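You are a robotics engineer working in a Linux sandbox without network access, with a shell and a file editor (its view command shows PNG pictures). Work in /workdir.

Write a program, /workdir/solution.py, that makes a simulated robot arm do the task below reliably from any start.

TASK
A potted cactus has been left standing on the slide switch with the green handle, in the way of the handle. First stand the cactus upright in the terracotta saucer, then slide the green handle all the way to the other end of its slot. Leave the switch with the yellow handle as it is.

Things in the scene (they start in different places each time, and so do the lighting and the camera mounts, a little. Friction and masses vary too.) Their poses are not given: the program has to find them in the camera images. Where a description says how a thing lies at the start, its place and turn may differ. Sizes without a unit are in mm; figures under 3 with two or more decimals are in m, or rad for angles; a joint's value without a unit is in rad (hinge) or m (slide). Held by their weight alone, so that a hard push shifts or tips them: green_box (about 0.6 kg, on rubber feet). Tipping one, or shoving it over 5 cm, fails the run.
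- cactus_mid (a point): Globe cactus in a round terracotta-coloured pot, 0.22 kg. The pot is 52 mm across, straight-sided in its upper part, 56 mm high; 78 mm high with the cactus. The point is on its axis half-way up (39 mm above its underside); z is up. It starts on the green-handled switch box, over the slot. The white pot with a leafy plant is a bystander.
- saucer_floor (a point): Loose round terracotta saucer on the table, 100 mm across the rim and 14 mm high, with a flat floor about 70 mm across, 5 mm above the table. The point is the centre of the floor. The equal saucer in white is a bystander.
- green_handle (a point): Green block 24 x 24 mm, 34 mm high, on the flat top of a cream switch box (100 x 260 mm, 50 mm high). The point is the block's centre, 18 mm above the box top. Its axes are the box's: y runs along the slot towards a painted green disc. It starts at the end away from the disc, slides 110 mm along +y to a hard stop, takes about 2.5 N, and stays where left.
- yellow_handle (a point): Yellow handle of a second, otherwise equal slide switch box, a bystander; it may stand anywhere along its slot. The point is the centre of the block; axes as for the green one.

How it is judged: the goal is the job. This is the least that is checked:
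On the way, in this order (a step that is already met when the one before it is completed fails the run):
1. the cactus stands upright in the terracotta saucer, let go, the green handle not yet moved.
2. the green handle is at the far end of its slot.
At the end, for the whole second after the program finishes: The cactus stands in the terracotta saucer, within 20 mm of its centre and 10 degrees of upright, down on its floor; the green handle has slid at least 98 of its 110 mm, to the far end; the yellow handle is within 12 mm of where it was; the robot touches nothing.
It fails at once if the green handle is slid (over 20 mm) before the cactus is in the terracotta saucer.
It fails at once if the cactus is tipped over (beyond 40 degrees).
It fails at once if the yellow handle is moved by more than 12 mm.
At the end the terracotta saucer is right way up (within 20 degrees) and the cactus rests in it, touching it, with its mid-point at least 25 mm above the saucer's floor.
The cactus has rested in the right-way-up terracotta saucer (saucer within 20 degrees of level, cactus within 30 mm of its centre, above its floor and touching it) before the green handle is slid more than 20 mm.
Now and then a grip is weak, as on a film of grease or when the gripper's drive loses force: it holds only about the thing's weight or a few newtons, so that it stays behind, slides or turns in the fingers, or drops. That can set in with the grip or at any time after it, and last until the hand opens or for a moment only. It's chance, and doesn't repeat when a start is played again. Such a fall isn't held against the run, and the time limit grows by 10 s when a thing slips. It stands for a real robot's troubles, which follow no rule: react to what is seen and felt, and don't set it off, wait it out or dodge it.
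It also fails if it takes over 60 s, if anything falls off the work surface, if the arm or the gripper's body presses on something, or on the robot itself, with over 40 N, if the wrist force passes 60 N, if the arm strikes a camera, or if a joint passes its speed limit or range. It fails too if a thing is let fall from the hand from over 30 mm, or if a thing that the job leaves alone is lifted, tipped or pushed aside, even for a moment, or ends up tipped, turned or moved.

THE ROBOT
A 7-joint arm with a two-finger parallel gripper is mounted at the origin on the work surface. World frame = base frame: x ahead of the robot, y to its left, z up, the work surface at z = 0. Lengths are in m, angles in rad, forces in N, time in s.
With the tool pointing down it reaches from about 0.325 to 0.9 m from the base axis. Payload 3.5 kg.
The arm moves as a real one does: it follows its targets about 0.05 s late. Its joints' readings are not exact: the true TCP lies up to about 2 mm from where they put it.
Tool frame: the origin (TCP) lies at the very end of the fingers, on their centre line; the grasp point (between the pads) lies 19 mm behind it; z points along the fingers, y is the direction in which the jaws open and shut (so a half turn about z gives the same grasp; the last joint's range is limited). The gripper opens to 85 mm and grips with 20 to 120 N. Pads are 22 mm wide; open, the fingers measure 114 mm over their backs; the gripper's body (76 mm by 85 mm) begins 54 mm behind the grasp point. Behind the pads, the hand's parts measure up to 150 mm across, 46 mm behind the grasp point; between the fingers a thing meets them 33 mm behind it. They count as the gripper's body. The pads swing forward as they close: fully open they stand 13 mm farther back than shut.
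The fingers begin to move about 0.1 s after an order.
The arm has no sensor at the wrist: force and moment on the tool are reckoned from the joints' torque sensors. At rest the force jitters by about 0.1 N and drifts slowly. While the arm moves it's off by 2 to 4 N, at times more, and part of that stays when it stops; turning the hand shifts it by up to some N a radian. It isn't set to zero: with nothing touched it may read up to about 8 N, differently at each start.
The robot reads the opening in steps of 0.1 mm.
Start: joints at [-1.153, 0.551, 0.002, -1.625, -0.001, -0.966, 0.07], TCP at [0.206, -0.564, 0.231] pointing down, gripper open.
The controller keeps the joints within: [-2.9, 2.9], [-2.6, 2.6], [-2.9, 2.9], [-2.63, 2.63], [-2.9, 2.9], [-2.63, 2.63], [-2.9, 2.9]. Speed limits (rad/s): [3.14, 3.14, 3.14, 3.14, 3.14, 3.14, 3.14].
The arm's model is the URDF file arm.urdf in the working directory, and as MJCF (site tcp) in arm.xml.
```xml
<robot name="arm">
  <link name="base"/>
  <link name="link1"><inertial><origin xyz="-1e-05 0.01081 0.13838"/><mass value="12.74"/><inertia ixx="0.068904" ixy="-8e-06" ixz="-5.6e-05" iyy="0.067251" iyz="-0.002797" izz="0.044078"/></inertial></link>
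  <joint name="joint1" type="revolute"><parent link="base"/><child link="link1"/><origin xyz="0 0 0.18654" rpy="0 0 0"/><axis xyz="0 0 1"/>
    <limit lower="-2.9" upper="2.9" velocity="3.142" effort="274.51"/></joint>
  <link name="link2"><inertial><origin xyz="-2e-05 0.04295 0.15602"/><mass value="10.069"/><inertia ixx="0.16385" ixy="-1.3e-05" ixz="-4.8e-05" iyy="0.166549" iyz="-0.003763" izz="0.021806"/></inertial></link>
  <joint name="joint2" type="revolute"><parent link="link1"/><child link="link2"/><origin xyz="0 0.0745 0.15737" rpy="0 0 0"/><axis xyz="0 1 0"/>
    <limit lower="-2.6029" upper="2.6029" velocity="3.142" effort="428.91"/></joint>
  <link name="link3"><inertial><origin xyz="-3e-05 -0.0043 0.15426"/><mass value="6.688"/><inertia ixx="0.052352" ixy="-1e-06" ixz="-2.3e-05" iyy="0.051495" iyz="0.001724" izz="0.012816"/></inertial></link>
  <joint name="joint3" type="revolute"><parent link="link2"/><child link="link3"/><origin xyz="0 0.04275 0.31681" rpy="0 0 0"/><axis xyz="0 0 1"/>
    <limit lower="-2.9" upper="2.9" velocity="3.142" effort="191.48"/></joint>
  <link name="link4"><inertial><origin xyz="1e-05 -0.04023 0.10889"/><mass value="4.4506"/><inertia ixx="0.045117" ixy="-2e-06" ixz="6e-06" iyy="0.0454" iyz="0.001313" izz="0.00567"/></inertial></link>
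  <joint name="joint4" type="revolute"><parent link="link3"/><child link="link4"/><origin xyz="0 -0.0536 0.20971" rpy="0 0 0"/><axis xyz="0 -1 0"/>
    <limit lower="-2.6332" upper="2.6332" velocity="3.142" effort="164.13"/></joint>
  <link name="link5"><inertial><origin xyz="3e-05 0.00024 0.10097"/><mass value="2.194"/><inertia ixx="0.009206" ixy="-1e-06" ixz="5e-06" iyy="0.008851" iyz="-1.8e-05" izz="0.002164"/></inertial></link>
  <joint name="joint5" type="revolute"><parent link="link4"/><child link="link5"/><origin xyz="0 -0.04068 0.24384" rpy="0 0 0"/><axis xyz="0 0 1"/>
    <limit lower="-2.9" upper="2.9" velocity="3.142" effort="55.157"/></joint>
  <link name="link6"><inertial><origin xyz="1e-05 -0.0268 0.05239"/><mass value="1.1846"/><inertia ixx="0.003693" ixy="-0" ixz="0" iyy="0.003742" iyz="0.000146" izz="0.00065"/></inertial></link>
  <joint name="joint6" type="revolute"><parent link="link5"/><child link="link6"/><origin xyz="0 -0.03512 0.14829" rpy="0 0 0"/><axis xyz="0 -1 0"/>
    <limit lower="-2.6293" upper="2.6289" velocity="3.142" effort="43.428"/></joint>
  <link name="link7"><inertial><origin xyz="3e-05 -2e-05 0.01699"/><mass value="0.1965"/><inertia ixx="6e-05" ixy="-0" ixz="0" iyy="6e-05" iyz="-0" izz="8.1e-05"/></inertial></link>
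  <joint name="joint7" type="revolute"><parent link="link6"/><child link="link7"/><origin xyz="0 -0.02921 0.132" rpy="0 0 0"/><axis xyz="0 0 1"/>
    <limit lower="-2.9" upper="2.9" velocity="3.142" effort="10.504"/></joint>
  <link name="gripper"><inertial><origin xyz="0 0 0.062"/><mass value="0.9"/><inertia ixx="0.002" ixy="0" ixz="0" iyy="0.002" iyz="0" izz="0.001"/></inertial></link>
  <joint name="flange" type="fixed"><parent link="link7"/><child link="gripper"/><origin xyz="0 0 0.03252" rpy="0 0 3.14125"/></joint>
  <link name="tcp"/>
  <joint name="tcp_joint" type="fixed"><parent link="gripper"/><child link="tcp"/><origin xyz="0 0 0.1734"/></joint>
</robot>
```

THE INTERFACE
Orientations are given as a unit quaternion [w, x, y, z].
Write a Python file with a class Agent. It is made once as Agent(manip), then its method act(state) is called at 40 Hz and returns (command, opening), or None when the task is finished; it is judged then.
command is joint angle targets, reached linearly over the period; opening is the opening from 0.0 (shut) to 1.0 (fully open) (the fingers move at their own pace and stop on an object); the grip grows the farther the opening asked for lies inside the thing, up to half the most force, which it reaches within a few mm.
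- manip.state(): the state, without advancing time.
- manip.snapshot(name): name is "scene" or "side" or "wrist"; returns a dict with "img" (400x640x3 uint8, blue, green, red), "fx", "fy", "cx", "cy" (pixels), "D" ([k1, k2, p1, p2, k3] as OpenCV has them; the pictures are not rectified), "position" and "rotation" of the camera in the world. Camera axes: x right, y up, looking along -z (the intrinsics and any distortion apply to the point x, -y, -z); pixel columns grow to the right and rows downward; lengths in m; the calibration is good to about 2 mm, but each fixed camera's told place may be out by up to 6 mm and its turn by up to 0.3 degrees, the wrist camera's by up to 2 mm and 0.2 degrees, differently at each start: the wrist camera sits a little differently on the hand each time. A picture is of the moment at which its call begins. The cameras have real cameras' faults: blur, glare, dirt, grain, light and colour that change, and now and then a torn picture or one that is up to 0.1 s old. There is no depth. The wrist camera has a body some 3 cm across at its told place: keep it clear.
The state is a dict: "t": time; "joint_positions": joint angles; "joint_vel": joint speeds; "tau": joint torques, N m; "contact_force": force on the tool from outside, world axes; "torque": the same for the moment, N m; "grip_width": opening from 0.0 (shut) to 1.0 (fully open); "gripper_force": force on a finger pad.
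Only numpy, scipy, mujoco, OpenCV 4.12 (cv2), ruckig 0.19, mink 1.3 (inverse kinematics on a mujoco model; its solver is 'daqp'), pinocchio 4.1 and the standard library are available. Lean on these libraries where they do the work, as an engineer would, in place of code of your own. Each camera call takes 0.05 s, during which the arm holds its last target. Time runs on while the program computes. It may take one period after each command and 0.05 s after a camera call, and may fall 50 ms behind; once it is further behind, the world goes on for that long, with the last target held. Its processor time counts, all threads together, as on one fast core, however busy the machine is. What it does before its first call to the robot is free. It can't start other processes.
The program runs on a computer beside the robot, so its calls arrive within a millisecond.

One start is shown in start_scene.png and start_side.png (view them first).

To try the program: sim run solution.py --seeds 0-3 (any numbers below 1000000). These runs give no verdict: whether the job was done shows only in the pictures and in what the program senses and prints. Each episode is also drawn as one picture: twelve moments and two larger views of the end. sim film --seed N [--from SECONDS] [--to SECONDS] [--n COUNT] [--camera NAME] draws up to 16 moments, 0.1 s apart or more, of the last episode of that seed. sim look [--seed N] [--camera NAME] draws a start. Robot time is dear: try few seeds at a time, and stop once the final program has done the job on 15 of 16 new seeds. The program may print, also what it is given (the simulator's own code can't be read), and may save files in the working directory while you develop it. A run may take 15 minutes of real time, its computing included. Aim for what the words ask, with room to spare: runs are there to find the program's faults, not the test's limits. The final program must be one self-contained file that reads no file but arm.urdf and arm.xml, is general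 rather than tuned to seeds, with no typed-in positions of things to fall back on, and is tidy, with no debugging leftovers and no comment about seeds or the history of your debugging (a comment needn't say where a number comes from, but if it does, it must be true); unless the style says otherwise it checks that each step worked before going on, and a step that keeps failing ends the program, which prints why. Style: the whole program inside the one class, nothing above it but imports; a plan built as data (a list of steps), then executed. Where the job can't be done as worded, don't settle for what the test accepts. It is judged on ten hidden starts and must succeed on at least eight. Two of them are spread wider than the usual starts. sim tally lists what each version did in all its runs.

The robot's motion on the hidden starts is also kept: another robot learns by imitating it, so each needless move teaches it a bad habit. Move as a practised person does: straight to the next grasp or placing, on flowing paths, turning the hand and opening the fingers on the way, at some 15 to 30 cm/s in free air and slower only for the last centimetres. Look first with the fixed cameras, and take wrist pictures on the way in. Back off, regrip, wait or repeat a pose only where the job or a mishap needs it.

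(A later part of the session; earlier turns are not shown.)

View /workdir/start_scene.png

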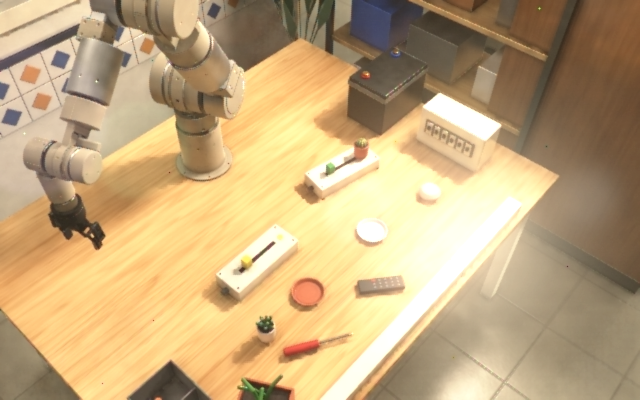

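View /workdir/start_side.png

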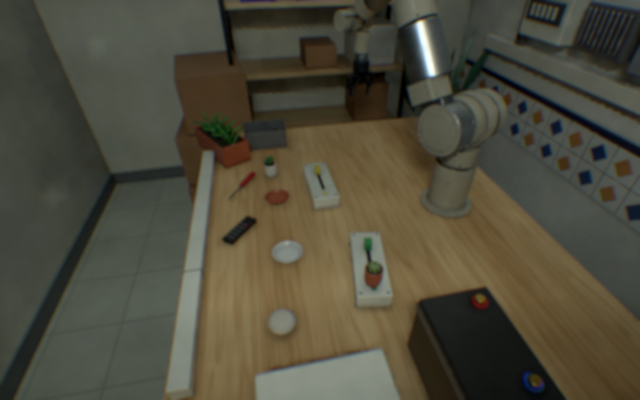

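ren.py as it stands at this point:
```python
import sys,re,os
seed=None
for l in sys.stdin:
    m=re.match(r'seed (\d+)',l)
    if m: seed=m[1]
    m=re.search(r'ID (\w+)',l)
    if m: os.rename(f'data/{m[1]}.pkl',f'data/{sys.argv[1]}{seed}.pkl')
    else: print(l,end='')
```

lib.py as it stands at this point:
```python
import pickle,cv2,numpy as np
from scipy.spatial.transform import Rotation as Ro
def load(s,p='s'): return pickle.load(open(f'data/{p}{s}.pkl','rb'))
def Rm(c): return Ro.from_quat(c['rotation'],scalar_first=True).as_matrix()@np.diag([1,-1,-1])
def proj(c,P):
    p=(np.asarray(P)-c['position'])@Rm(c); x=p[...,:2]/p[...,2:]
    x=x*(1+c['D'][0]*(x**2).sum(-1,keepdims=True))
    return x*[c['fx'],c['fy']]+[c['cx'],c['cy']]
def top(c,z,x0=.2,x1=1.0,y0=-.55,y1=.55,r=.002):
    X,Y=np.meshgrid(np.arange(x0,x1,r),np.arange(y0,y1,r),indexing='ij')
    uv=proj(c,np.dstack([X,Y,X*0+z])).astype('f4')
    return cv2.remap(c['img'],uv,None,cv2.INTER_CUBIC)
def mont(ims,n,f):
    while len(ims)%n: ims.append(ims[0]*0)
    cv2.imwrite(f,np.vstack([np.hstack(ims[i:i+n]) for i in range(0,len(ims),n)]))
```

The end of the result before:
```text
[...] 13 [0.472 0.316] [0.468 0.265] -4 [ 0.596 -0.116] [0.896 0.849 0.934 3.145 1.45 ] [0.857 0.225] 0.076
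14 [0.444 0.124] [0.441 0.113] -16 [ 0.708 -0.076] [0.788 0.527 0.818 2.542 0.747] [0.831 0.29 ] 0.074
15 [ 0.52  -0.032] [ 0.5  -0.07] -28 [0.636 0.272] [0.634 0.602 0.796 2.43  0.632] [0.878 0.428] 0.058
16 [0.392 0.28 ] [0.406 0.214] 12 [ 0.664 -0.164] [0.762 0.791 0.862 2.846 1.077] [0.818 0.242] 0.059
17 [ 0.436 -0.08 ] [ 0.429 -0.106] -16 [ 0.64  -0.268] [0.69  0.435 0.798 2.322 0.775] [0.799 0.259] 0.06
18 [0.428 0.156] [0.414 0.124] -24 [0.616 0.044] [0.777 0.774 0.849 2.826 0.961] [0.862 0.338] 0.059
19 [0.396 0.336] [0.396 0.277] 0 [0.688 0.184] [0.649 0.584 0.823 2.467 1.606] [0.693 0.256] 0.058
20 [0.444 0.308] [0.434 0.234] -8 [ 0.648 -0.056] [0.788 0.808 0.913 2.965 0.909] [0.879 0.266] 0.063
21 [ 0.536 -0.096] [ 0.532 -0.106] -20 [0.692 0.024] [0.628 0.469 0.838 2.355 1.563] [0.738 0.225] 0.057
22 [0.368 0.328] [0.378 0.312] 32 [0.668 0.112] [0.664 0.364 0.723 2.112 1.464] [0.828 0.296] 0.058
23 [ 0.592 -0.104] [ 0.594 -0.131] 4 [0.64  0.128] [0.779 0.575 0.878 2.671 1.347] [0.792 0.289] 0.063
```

```bash
cd /workdir; cat > probe.py <<'E'
import sys; sys.path.insert(0,'/workdir')
import os,pickle,numpy as np,mujoco,mink,ruckig,coarse
class Agent:
    def __init__(s,m):
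        s.m=m; s.model=mujoco.MjModel.from_xml_path('arm.xml'); s.cfg=mink.Configuration(s.model); s.fk=mink.Configuration(s.model)
        s.task=mink.FrameTask('tcp','site',1.,.5); s.post=mink.PostureTask(s.model,cost=[0,0,.02,0,0,0,0]); s.post.set_target(np.zeros(7))
        s.g=s.run(); s.log=[]; s.pics=[]
    def act(s,st):
        s.st=st
        r=next(s.g,None)
        if r is None:
            k=os.urandom(4).hex(); pickle.dump(dict(log=s.log,pics=s.pics,est=s.est,fixed=s.fixed),open(f'/workdir/data/{k}.pkl','wb')); print('ID',k)
        return r
    def cmd(s,p,yaw):
        c,n=np.cos(yaw),np.sin(yaw); R=np.array([[n,-c,0],[-c,-n,0],[0,0,-1]])
        s.task.set_target(mink.SE3.from_rotation_and_translation(mink.SO3.from_matrix(R),p))
        for _ in range(2): s.cfg.integrate_inplace(mink.solve_ik(s.cfg,[s.task,s.post],1.,'daqp',damping=1e-4),1.)
        s.fk.update(s.st['joint_positions']); s.log.append(dict(s.st,cmd=p.copy(),q=s.cfg.q,tcp=s.fk.data.site_xpos[0].copy()))
        s.p,s.yaw=p,yaw
        return s.cfg.q,1.
    def move(s,goal,yaw,v,shots=()):
        a,y0=s.p,s.yaw; L=np.linalg.norm(goal-a); shots=list(shots)
        o=ruckig.Ruckig(1,.025);i=ruckig.InputParameter(1);out=ruckig.OutputParameter(1)
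        i.target_position=[L];i.max_velocity=[v];i.max_acceleration=[.8];i.max_jerk=[6]
        while True:
            r=o.update(i,out);out.pass_to_input(i);u=out.new_position[0]/L
            if shots and (1-u)*L<shots[0]: shots.pop(0); s.pics.append((s.st['t'],s.m.snapshot('wrist')))
            yield s.cmd(a+u*(goal-a),y0+u*(yaw-y0))
            if r!=ruckig.Result.Working: break
    def rest(s):
        for _ in range(12): yield s.cmd(s.p,s.yaw)
        s.pics.append((s.st['t'],s.m.snapshot('wrist')))
    def run(s):
        s.fixed=[s.m.snapshot(n) for n in('scene','side')]
        c,b,y,S,_,_=s.est=coarse.find([coarse.view(v) for v in s.fixed])
        s.cfg.update(s.st['joint_positions']); s.p=s.cfg.data.site_xpos[0].copy(); R=s.cfg.data.site_xmat[0].reshape(3,3); s.yaw=np.arctan2(R[0,0],-R[1,0])
        yield from s.move(np.r_[c,.2],y,.28,(.3,.12,.05))
        yield from s.rest()
        yield from s.move(np.r_[c,.145],y,.15,(.03,))
        yield from s.rest()
        yield from s.move(np.r_[S,.145],y,.25,(.08,))
        yield from s.rest()
E
sim run probe.py --seeds 0-3 | python ren.py p;  sim run probe.py --seeds 6 | python ren.py p; sim run probe.py --seeds 22 | python ren.py p
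python -c "
from lib import *
mont([load(s,'p')['pics'][k][1]['img'] for s in (0,1,2,3,6,22) for k in (2,5,7)],3,'a.png')
np.set_printoptions(precision=2,suppress=True,linewidth=200)
L=load(1,'p')['log']
for a,b in zip(L[:-1],L[1:]):
  if b['t']>2.4: print(round(b['t'],3),(b['tcp']-a['cmd'])*1e3,round(np.linalg.norm(b['tcp']-a['tcp'])/(b['t']-a['t']),3),b['contact_force'])
"
```

View /workdir/a.png

```text
seed 0: ran (6.92 s)
  peaks (forces smoothed over 0.04 s; joint_speed as a share of its limit): {'wrist_N': 6.05, 'joint_speed': 0.32}
  printed:
seed 1: ran (8.47 s)
  peaks (forces smoothed over 0.04 s; joint_speed as a share of its limit): {'wrist_N': 6.03, 'joint_speed': 0.25}
  printed:
seed 2: ran (7.4 s)
  peaks (forces smoothed over 0.04 s; joint_speed as a share of its limit): {'wrist_N': 6.1, 'joint_speed': 0.25}
  printed:
seed 3: ran (8.65 s)
  peaks (forces smoothed over 0.04 s; joint_speed as a share of its limit): {'wrist_N': 6.21, 'joint_speed': 0.23}
  printed:
seed 0 drawn, picture: /workdir/pics/film_30_0.png
seed 1 drawn, picture: /workdir/pics/film_30_1.png
seed 2 drawn, picture: /workdir/pics/film_30_2.png
seed 3 drawn, picture: /workdir/pics/film_30_3.png
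4 run
seed 6: ran (7.87 s)
  peaks (forces smoothed over 0.04 s; joint_speed as a share of its limit): {'wrist_N': 5.46, 'joint_speed': 0.19}
  printed:
seed 6 drawn, picture: /workdir/pics/film_31_6.png
1 run
seed 22: ran (9.05 s)
  peaks (forces smoothed over 0.04 s; joint_speed as a share of its limit): {'wrist_N': 6.14, 'joint_speed': 0.3}
  printed:
seed 22 drawn, picture: /workdir/pics/film_32_22.png
1 run
2.425 [-0.93 -0.97  1.63] 0.245 [ 1.73  3.09 -0.15]
2.45 [-3.54 -6.82  1.76] 0.025 [ 1.05 -1.6  -1.79]
2.475 [ -6.91 -12.91   1.92] 0.018 [-3.18 -8.99 -1.61]
2.5 [ -8.87 -15.33   1.95] 0.162 [-5.11 -9.53 -2.03]
2.525 [ -8.71 -14.27   1.92] 0.321 [-2.6  -4.78 -1.01]
2.55 [ -7.51 -12.31   1.97] 0.371 [ 0.87 -0.65 -0.58]
2.575 [ -6.56 -11.55   2.1 ] 0.325 [-0.76  0.67 -1.24]
2.6 [ -6.26 -11.92   2.2 ] 0.272 [-0.44 -2.36 -1.56]
2.625 [ -6.32 -12.47   2.18] 0.259 [-1.57 -2.99  0.65]
2.65 [ -6.42 -12.47   2.05] 0.279 [-0.3  -4.64 -0.21]
2.675 [ -6.42 -12.03   1.91] 0.296 [ 0.27 -2.32 -1.74]
2.7 [ -6.4  -11.64   1.82] 0.295 [-1.54 -1.39 -1.31]
2.725 [ -6.42 -11.61   1.8 ] 0.281 [-2.07 -3.4  -1.95]
2.75 [ -6.48 -11.83   1.79] 0.271 [ 1.1  -3.25 -1.28]
2.775 [ -6.54 -12.02   1.76] 0.272 [-2.18 -3.21 -0.67]
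2.8 [ -6.57 -12.01   1.71] 0.28 [-0.2  -2.9  -1.29]
2.825 [ -6.57 -11.88   1.65] 0.285 [-0.62 -3.32 -0.29]
2.85 [ -6.56 -11.77   1.62] 0.284 [-0.42 -3.87 -0.47]
2.875 [ -6.56 -11.77   1.61] 0.28 [-0.23 -2.18 -1.06]
2.9 [ -6.57 -11.85   1.6 ] 0.277 [-2.07 -1.96 -1.77]
2.925 [ -6.58 -11.91   1.58] 0.277 [-0.7  -3.1  -1.13]
2.95 [ -6.59 -11.93   1.54] 0.279 [-2.02 -4.4   0.66]
2.975 [ -6.61 -11.9    1.49] 0.281 [-0.21 -3.11 -0.99]
3.0 [ -6.62 -11.87   1.45] 0.281 [-1.   -3.67 -1.61]
3.025 [ -6.63 -11.88   1.42] 0.28 [ 0.84 -2.43  0.44]
3.05 [ -6.65 -11.9    1.38] 0.279 [ 0.05 -3.96 -0.76]
3.125 [-1.47 -0.91  0.07] 0.256 [ 3.69  3.9  -1.53]
3.15 [-4.72 -6.16 -0.22] 0.049 [ 0.34  1.05 -2.56]
3.175 [ -8.09 -12.88   0.28] 0.024 [-3.49 -7.95 -0.43]
3.2 [ -9.19 -16.95   1.19] 0.121 [-2.63 -9.51  1.1 ]
3.225 [ -8.46 -17.34   1.76] 0.281 [-0.45 -6.21  0.1 ]
3.25 [ -7.7  -15.45   1.73] 0.361 [ 1.92 -4.08 -1.  ]
3.275 [ -7.32 -13.41   1.5 ] 0.361 [ 0.38 -0.96 -1.21]
3.3 [ -7.   -12.41   1.41] 0.322 [-2.15 -2.17 -1.51]
3.325 [ -6.65 -12.35   1.44] 0.286 [-0.78 -1.54 -0.96]
3.35 [ -6.36 -12.69   1.4 ] 0.265 [-0.39 -3.34 -0.96]
3.425 [-1.63 -1.42 -0.79] 0.253 [ 2.62  4.72 -2.05]
3.45 [-5.09 -5.72 -1.39] 0.07 [-0.49  0.23 -2.01]
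3.475 [ -8.01 -11.37  -0.89] 0.026 [-3.03 -4.9  -1.05]
3.5 [ -8.03 -14.41   0.27] 0.122 [-1.6  -7.07 -2.89]
3.525 [ -6.32 -13.97   1.02] 0.245 [ 2.83 -5.85  0.21]
3.55 [ -5.08 -11.36   0.93] 0.289 [ 2.33 -2.18  0.32]
3.575 [-4.56 -8.25  0.45] 0.278 [0.81 0.42 0.34]
3.6 [-4.08 -5.92  0.08] 0.228 [ 0.42 -2.35 -1.49]
3.625 [-3.53 -4.57 -0.11] 0.172 [ 0.2  -1.48 -2.52]
3.65 [-2.98 -4.05 -0.26] 0.122 [-1.93 -1.85 -0.01]
3.675 [-2.56 -3.78 -0.48] 0.092 [-1.47 -2.58 -1.96]
3.7 [-2.22 -3.23 -0.76] 0.08 [-0.5  -2.78 -3.29]
3.725 [-1.9  -2.39 -1.01] 0.072 [ 0.07 -1.26 -1.92]
3.75 [-1.66 -1.46 -1.16] 0.059 [-0.   -1.27 -2.61]
3.775 [-1.47 -0.74 -1.16] 0.04 [-1.28 -0.34 -3.32]
3.8 [-1.28 -0.41 -1.01] 0.02 [-1.27 -0.16 -2.55]
3.825 [-1.1  -0.44 -0.79] 0.011 [-1.23 -0.67 -3.48]
3.85 [-0.98 -0.73 -0.55] 0.016 [-1.16 -1.74 -1.62]
3.875 [-0.89 -1.07 -0.39] 0.015 [-1.68 -2.23 -0.85]
3.9 [-0.9  -1.19 -0.36] 0.005 [-1.62 -2.47  0.17]
3.925 [-0.96 -1.06 -0.38] 0.006 [-0.49 -2.24  0.44]
3.95 [-1.05 -0.79 -0.38] 0.011 [-0.92 -2.05  0.09]
3.975 [-1.07 -0.54 -0.32] 0.01 [-1.82 -2.28 -0.49]
4.0 [-0.96 -0.46 -0.21] 0.007 [-1.93 -1.96 -1.01]
4.025 [-0.76 -0.56 -0.1 ] 0.01 [-2.87 -2.38 -1.05]
4.05 [-0.57 -0.73 -0.03] 0.011 [-1.91 -1.9  -1.25]
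4.075 [-0.43 -0.83  0.01] 0.007 [-1.64 -1.14 -2.1 ]
4.1 [-0.37 -0.77  0.02] 0.004 [-1.4  -1.2  -2.71]
4.125 [-0.37 -0.57  0.04] 0.008 [-1.15 -2.26 -2.23]
4.2 [-0.24 -0.3   0.21] 0.004 [-1.36 -2.49 -1.64]
4.225 [-0.15 -0.44  0.35] 0.007 [-1.19 -2.29 -2.31]
4.25 [-0.08 -0.56  0.65] 0.006 [-1.46 -2.37 -1.94]
4.275 [-0.09 -0.59  1.2 ] 0.002 [-1.27 -2.28 -1.58]
4.3 [-0.12 -0.52  2.11] 0.004 [-2.13 -2.13 -1.28]
4.325 [ 0.16 -0.26  3.37] 0.016 [-3.35 -1.85 -1.11]
4.35 [0.77 0.1  4.87] 0.033 [-3.61 -1.06 -1.75]
4.375 [1.37 0.36 6.33] 0.046 [-1.91 -2.31 -0.42]
4.4 [1.72 0.42 7.55] 0.067 [-0.3  -3.07  0.78]
4.425 [1.82 0.38 8.39] 0.096 [-1.06 -5.09  1.09]
4.45 [1.71 0.33 8.8 ] 0.123 [-0.18 -4.21  0.64]
4.475 [1.44 0.27 8.79] 0.147 [-0.98 -3.89  0.56]
4.5 [1.04 0.16 8.42] 0.165 [ 0.78 -3.81  1.31]
4.575 [-2.04 -0.93  0.19] 0.166 [ 0.2  -2.21 -1.17]
4.6 [-2.53 -1.29  1.87] 0.086 [-3.29 -3.51 -0.48]
4.625 [-1.36 -1.1   4.48] 0.065 [-1.34 -4.19  0.61]
4.65 [ 0.44 -0.44  6.79] 0.092 [-0.73 -3.06  1.63]
4.675 [1.62 0.24 7.74] 0.111 [ 0.67 -1.62  2.96]
4.7 [1.66 0.62 7.12] 0.148 [ 0.07 -2.22  0.59]
4.725 [0.89 0.6  5.49] 0.174 [-0.49 -1.68 -0.97]
4.75 [-0.08  0.22  3.57] 0.169 [ 0.04 -2.03  0.85]
4.775 [-0.85 -0.3   1.82] 0.142 [-0.1  -1.36  0.03]
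4.8 [-1.31 -0.74  0.33] 0.11 [ 1.06 -1.68 -0.78]
4.825 [-1.51 -0.96 -0.91] 0.081 [-0.37 -2.13  0.5 ]
4.85 [-1.58 -0.94 -1.86] 0.055 [ 0.39 -4.56  1.06]
4.875 [-1.53 -0.74 -2.42] 0.031 [ 0.25 -3.68  0.32]
4.9 [-1.35 -0.5  -2.5 ] 0.014 [-0.89 -2.8   0.35]
4.925 [-1.   -0.3  -2.15] 0.021 [-1.21 -3.53 -0.95]
4.95 [-0.65 -0.26 -1.58] 0.027 [ 0.23 -3.99 -1.09]
4.975 [-0.43 -0.29 -1.08] 0.022 [ 0.04 -3.78 -0.84]
5.0 [-0.35 -0.32 -0.74] 0.014 [-1.21 -4.28 -0.56]
5.025 [-0.31 -0.3  -0.51] 0.01 [ 0.14 -3.2  -0.62]
5.05 [-0.27 -0.2  -0.3 ] 0.009 [-0.66 -2.57 -0.22]
5.075 [-0.21 -0.1  -0.08] 0.01 [-0.95 -3.09 -0.87]
5.1 [-0.14 -0.03  0.11] 0.009 [-0.03 -2.01  0.01]
5.125 [-0.06  0.    0.23] 0.006 [ 0.02 -1.75  0.75]
5.15 [ 0.   -0.02  0.28] 0.003 [ 0.08 -1.53  0.93]
5.175 [ 0.03 -0.08  0.28] 0.002 [-0.24 -1.53  0.88]
5.2 [ 0.03 -0.11  0.26] 0.001 [-0.04 -1.45  0.92]
5.225 [ 0.02 -0.09  0.25] 0.001 [ 0.05 -1.25  0.9 ]
5.3 [0.02 0.05 0.29] 0.002 [-0.4  -1.17  0.81]
5.325 [0.   0.14 0.31] 0.001 [-0.3  -0.81  0.93]
5.35 [-0.09  0.37  0.31] 0.002 [-0.31 -1.44  0.93]
5.375 [-0.31  0.87  0.31] 0.001 [-0.4  -1.38  1.  ]
5.4 [-0.68  1.75  0.31] 0.001 [-0.23 -1.74  1.56]
5.425 [-1.18  3.03  0.33] 0.003 [-1.09 -1.65  0.9 ]
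5.45 [-1.7   4.49  0.38] 0.016 [-1.91 -2.27  0.77]
5.475 [-2.17  5.87  0.46] 0.039 [-1.37 -0.9  -1.2 ]
5.5 [-2.54  7.01  0.57] 0.069 [-1.67 -1.22 -1.29]
5.525 [-2.78  7.89  0.72] 0.101 [-0.88  0.15 -0.19]
5.55 [-2.94  8.59  0.87] 0.129 [-1.04 -0.41 -1.42]
5.575 [-3.15  9.18  0.98] 0.151 [-1.91 -1.9   0.47]
5.6 [-3.45  9.77  1.02] 0.17 [-4.24  1.11 -1.45]
5.625 [-3.79 10.34  0.98] 0.188 [-2.69 -1.07 -0.11]
5.65 [-4.09 10.8   0.89] 0.207 [-1.38  0.32 -3.25]
5.675 [-4.29 11.06  0.79] 0.227 [-0.92  1.52  0.04]
5.7 [-4.39 11.08  0.71] 0.244 [-2.   -2.82 -0.25]
5.725 [-4.4  10.88  0.65] 0.257 [-0.27 -0.08  0.78]
5.75 [-4.33 10.52  0.62] 0.264 [ 0.65 -2.28 -1.16]
5.775 [-4.22 10.13  0.59] 0.266 [-0.68 -1.07 -1.4 ]
5.8 [-4.13  9.79  0.55] 0.264 [-0.24 -2.9  -2.47]
5.825 [-4.09  9.55  0.51] 0.26 [-0.68 -1.44 -1.42]
5.85 [-4.07  9.42  0.47] 0.255 [-1.55 -3.77 -1.63]
5.875 [-4.07  9.35  0.45] 0.252 [-0.6   0.31 -0.62]
5.9 [-4.08  9.31  0.42] 0.251 [-2.3  -0.37 -0.8 ]
5.925 [-4.09  9.27  0.41] 0.251 [-1.9   0.22 -1.42]
5.95 [-4.1   9.22  0.4 ] 0.252 [-2.37 -0.7  -1.69]
5.975 [-4.11  9.16  0.38] 0.252 [-3.56 -2.31 -0.99]
6.0 [-4.12  9.11  0.37] 0.252 [-1.27 -2.5  -1.14]
6.025 [-4.14  9.07  0.35] 0.251 [ 0.76 -2.94 -0.05]
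6.05 [-4.17  9.06  0.34] 0.25 [ 0.03 -2.07 -0.28]
6.075 [-4.19  9.05  0.32] 0.25 [-1.28 -1.66  0.48]
6.1 [-4.22  9.05  0.29] 0.25 [-2.14 -0.83 -3.48]
6.125 [-4.24  9.04  0.27] 0.25 [-1.05 -0.34 -0.8 ]
6.15 [-4.26  9.02  0.25] 0.25 [-1.36 -1.03  0.08]
6.175 [-4.29  9.01  0.23] 0.25 [-1.06 -1.2  -1.  ]
6.2 [-4.32  8.99  0.21] 0.25 [-3.19  0.08 -0.05]
6.225 [-4.34  8.98  0.18] 0.25 [-1.2  -0.65 -1.66]
6.3 [-0.17 -1.59 -0.3 ] 0.235 [ 2.03 -4.82 -0.88]
6.325 [-3.22  1.71 -0.68] 0.099 [-1.17 -4.59 -1.58]
6.35 [-6.06  7.21 -0.65] 0.014 [-5.33 -2.53 -2.25]
6.375 [-6.65 12.43 -0.19] 0.083 [-4.26  1.17 -1.28]
6.4 [-5.91 15.4   0.24] 0.172 [-2.12  3.71  0.08]
6.425 [-5.19 15.54  0.44] 0.254 [-0.06  3.75 -1.37]
6.45 [-4.72 13.51  0.48] 0.321 [-0.06 -0.76 -0.6 ]
6.475 [-4.38 10.86  0.48] 0.332 [ 2.52 -3.07 -2.08]
6.5 [-4.09  8.67  0.42] 0.299 [-0.91 -3.61 -0.15]
6.525 [-3.79  7.13  0.3 ] 0.257 [ 0.2  -3.47 -0.37]
6.55 [-3.45  6.26  0.09] 0.213 [ 0.3  -0.71 -0.53]
6.575 [-3.06  5.68 -0.17] 0.184 [ 0.27 -1.91 -1.7 ]
6.6 [-2.66  5.02 -0.43] 0.166 [ 0.3  -2.21 -1.1 ]
6.625 [-2.3   4.14 -0.63] 0.154 [ 0.52 -2.96  1.16]
6.65 [-1.99  3.1  -0.75] 0.139 [-0.28 -0.5  -0.19]
6.675 [-1.66  2.03 -0.81] 0.12 [-1.22 -2.74 -0.55]
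6.7 [-1.3   1.07 -0.82] 0.097 [-2.28 -3.59 -0.26]
6.725 [-0.94  0.31 -0.81] 0.071 [ 0.73 -3.23 -1.76]
6.75 [-0.64 -0.19 -0.78] 0.046 [-0.58 -3.24 -1.2 ]
6.775 [-0.41 -0.41 -0.73] 0.024 [-0.28 -2.55 -0.34]
6.8 [-0.28 -0.38 -0.64] 0.008 [ 0.71 -2.09 -0.8 ]
6.825 [-0.24 -0.12 -0.52] 0.011 [-0.45 -0.7  -0.89]
6.85 [-0.25  0.29 -0.39] 0.017 [-0.69 -0.31 -1.39]
6.875 [-0.22  0.68 -0.31] 0.016 [-0.03 -0.92 -1.  ]
6.9 [-0.16  0.85 -0.29] 0.007 [ 0.26 -1.23 -1.49]
6.925 [-0.21  0.85 -0.34] 0.003 [ 0.96 -1.17 -1.52]
6.95 [-0.31  0.73 -0.38] 0.006 [ 0.34 -1.04 -0.46]
6.975 [-0.31  0.61 -0.35] 0.005 [ 1.18 -1.14 -0.45]
7.0 [-0.24  0.54 -0.29] 0.005 [ 1.94 -1.65  0.  ]
7.025 [-0.19  0.56 -0.23] 0.003 [ 1.65 -2.1  -0.12]
7.05 [-0.22  0.65 -0.2 ] 0.004 [ 1.88 -2.4  -0.96]
7.075 [-0.22  0.76 -0.2 ] 0.004 [ 0.81 -2.9  -0.9 ]
7.1 [-0.2   0.82 -0.2 ] 0.003 [ 0.57 -2.8  -0.69]
```

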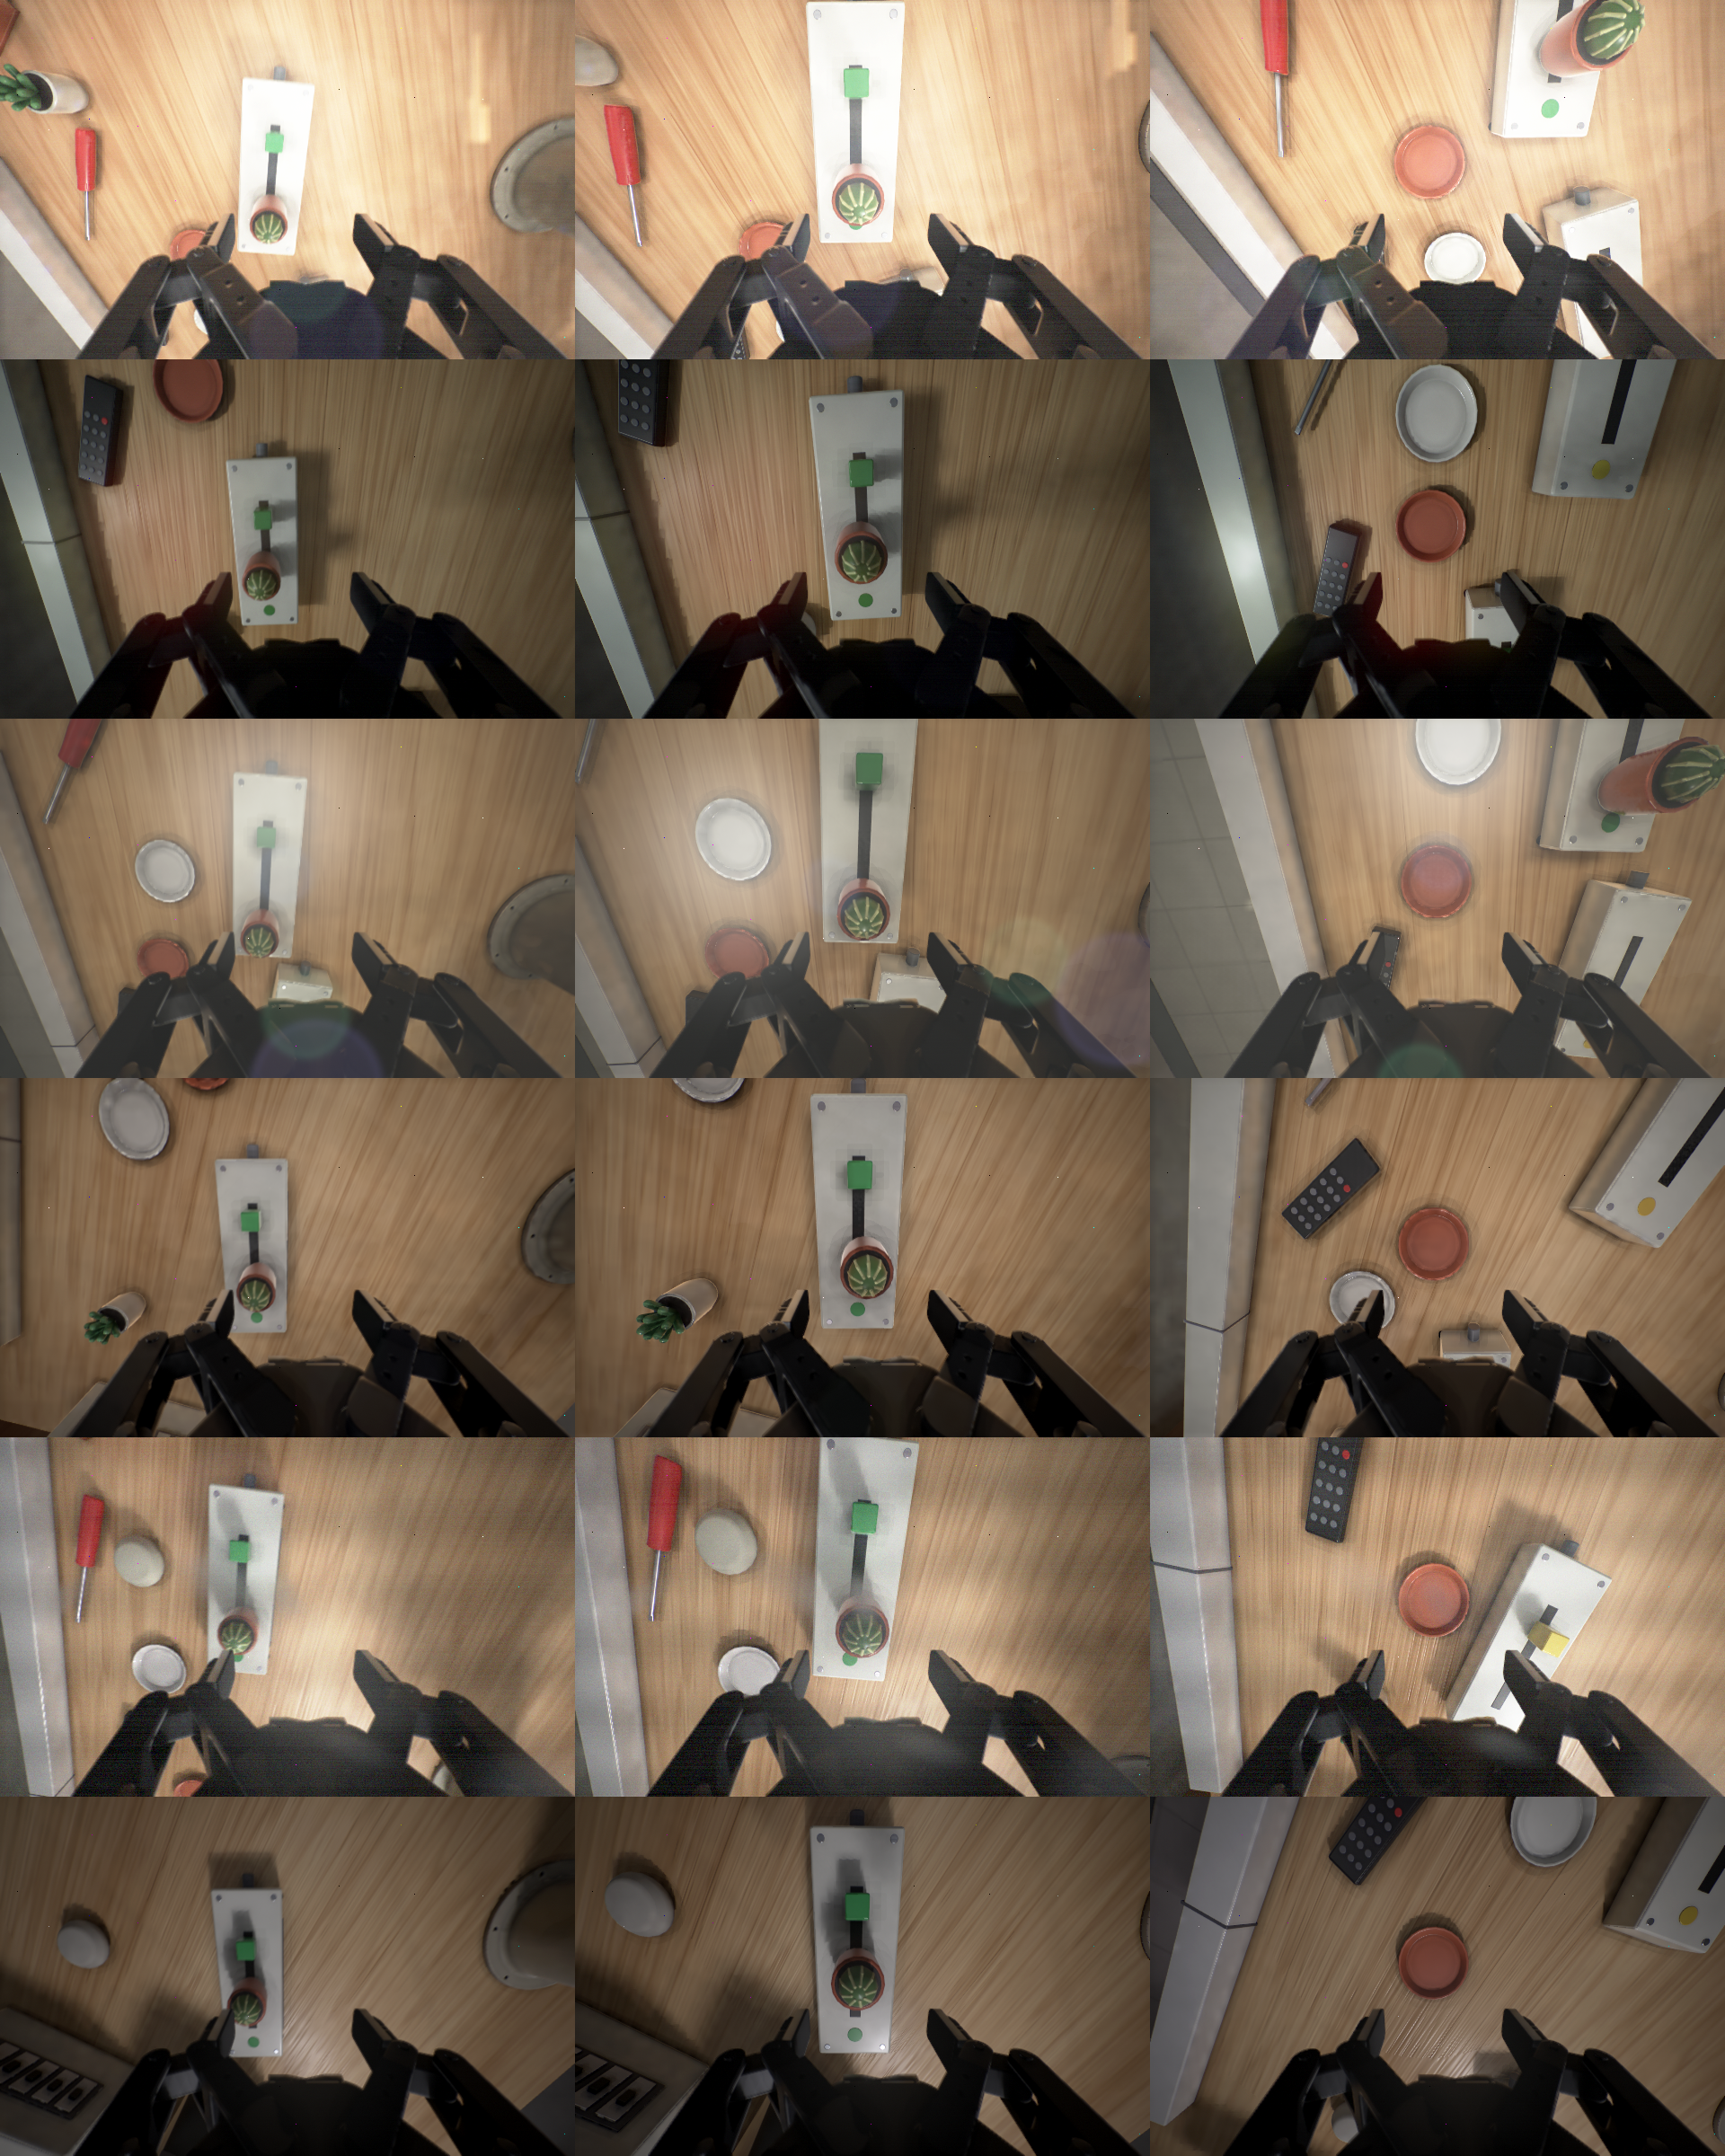

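```bash
cd /workdir; python -c "
from lib import *
ims=[]
for s in (1,22):
  D=load(s,'p');c,b,y,S,_,_=D['est']
  def rect(cam,z,o,w,h,r=.0004):
    V,U=np.meshgrid(np.arange(-w,w,r),np.arange(-h,h,r),indexing='ij')
    X=o[0]+V*np.cos(y)-U*np.sin(y);Y=o[1]+V*np.sin(y)+U*np.cos(y)
    im=cv2.remap(cam['img'],proj(cam,np.dstack([X,Y,X*0+z])).astype('f4'),None,cv2.INTER_CUBIC)
    return cv2.convertScaleAbs(im,alpha=1.5)[:350,:800]
  P=D['pics']
  ims+=[rect(P[5][1],.05,b,.0701,.1601),rect(P[5][1],.085,b,.0701,.1601),rect(P[5][1],.106,c,.0701,.1601),rect(P[7][1],.014,S,.0701,.1601)]
mont(ims,2,'a.png')
"
```

View /workdir/a.png

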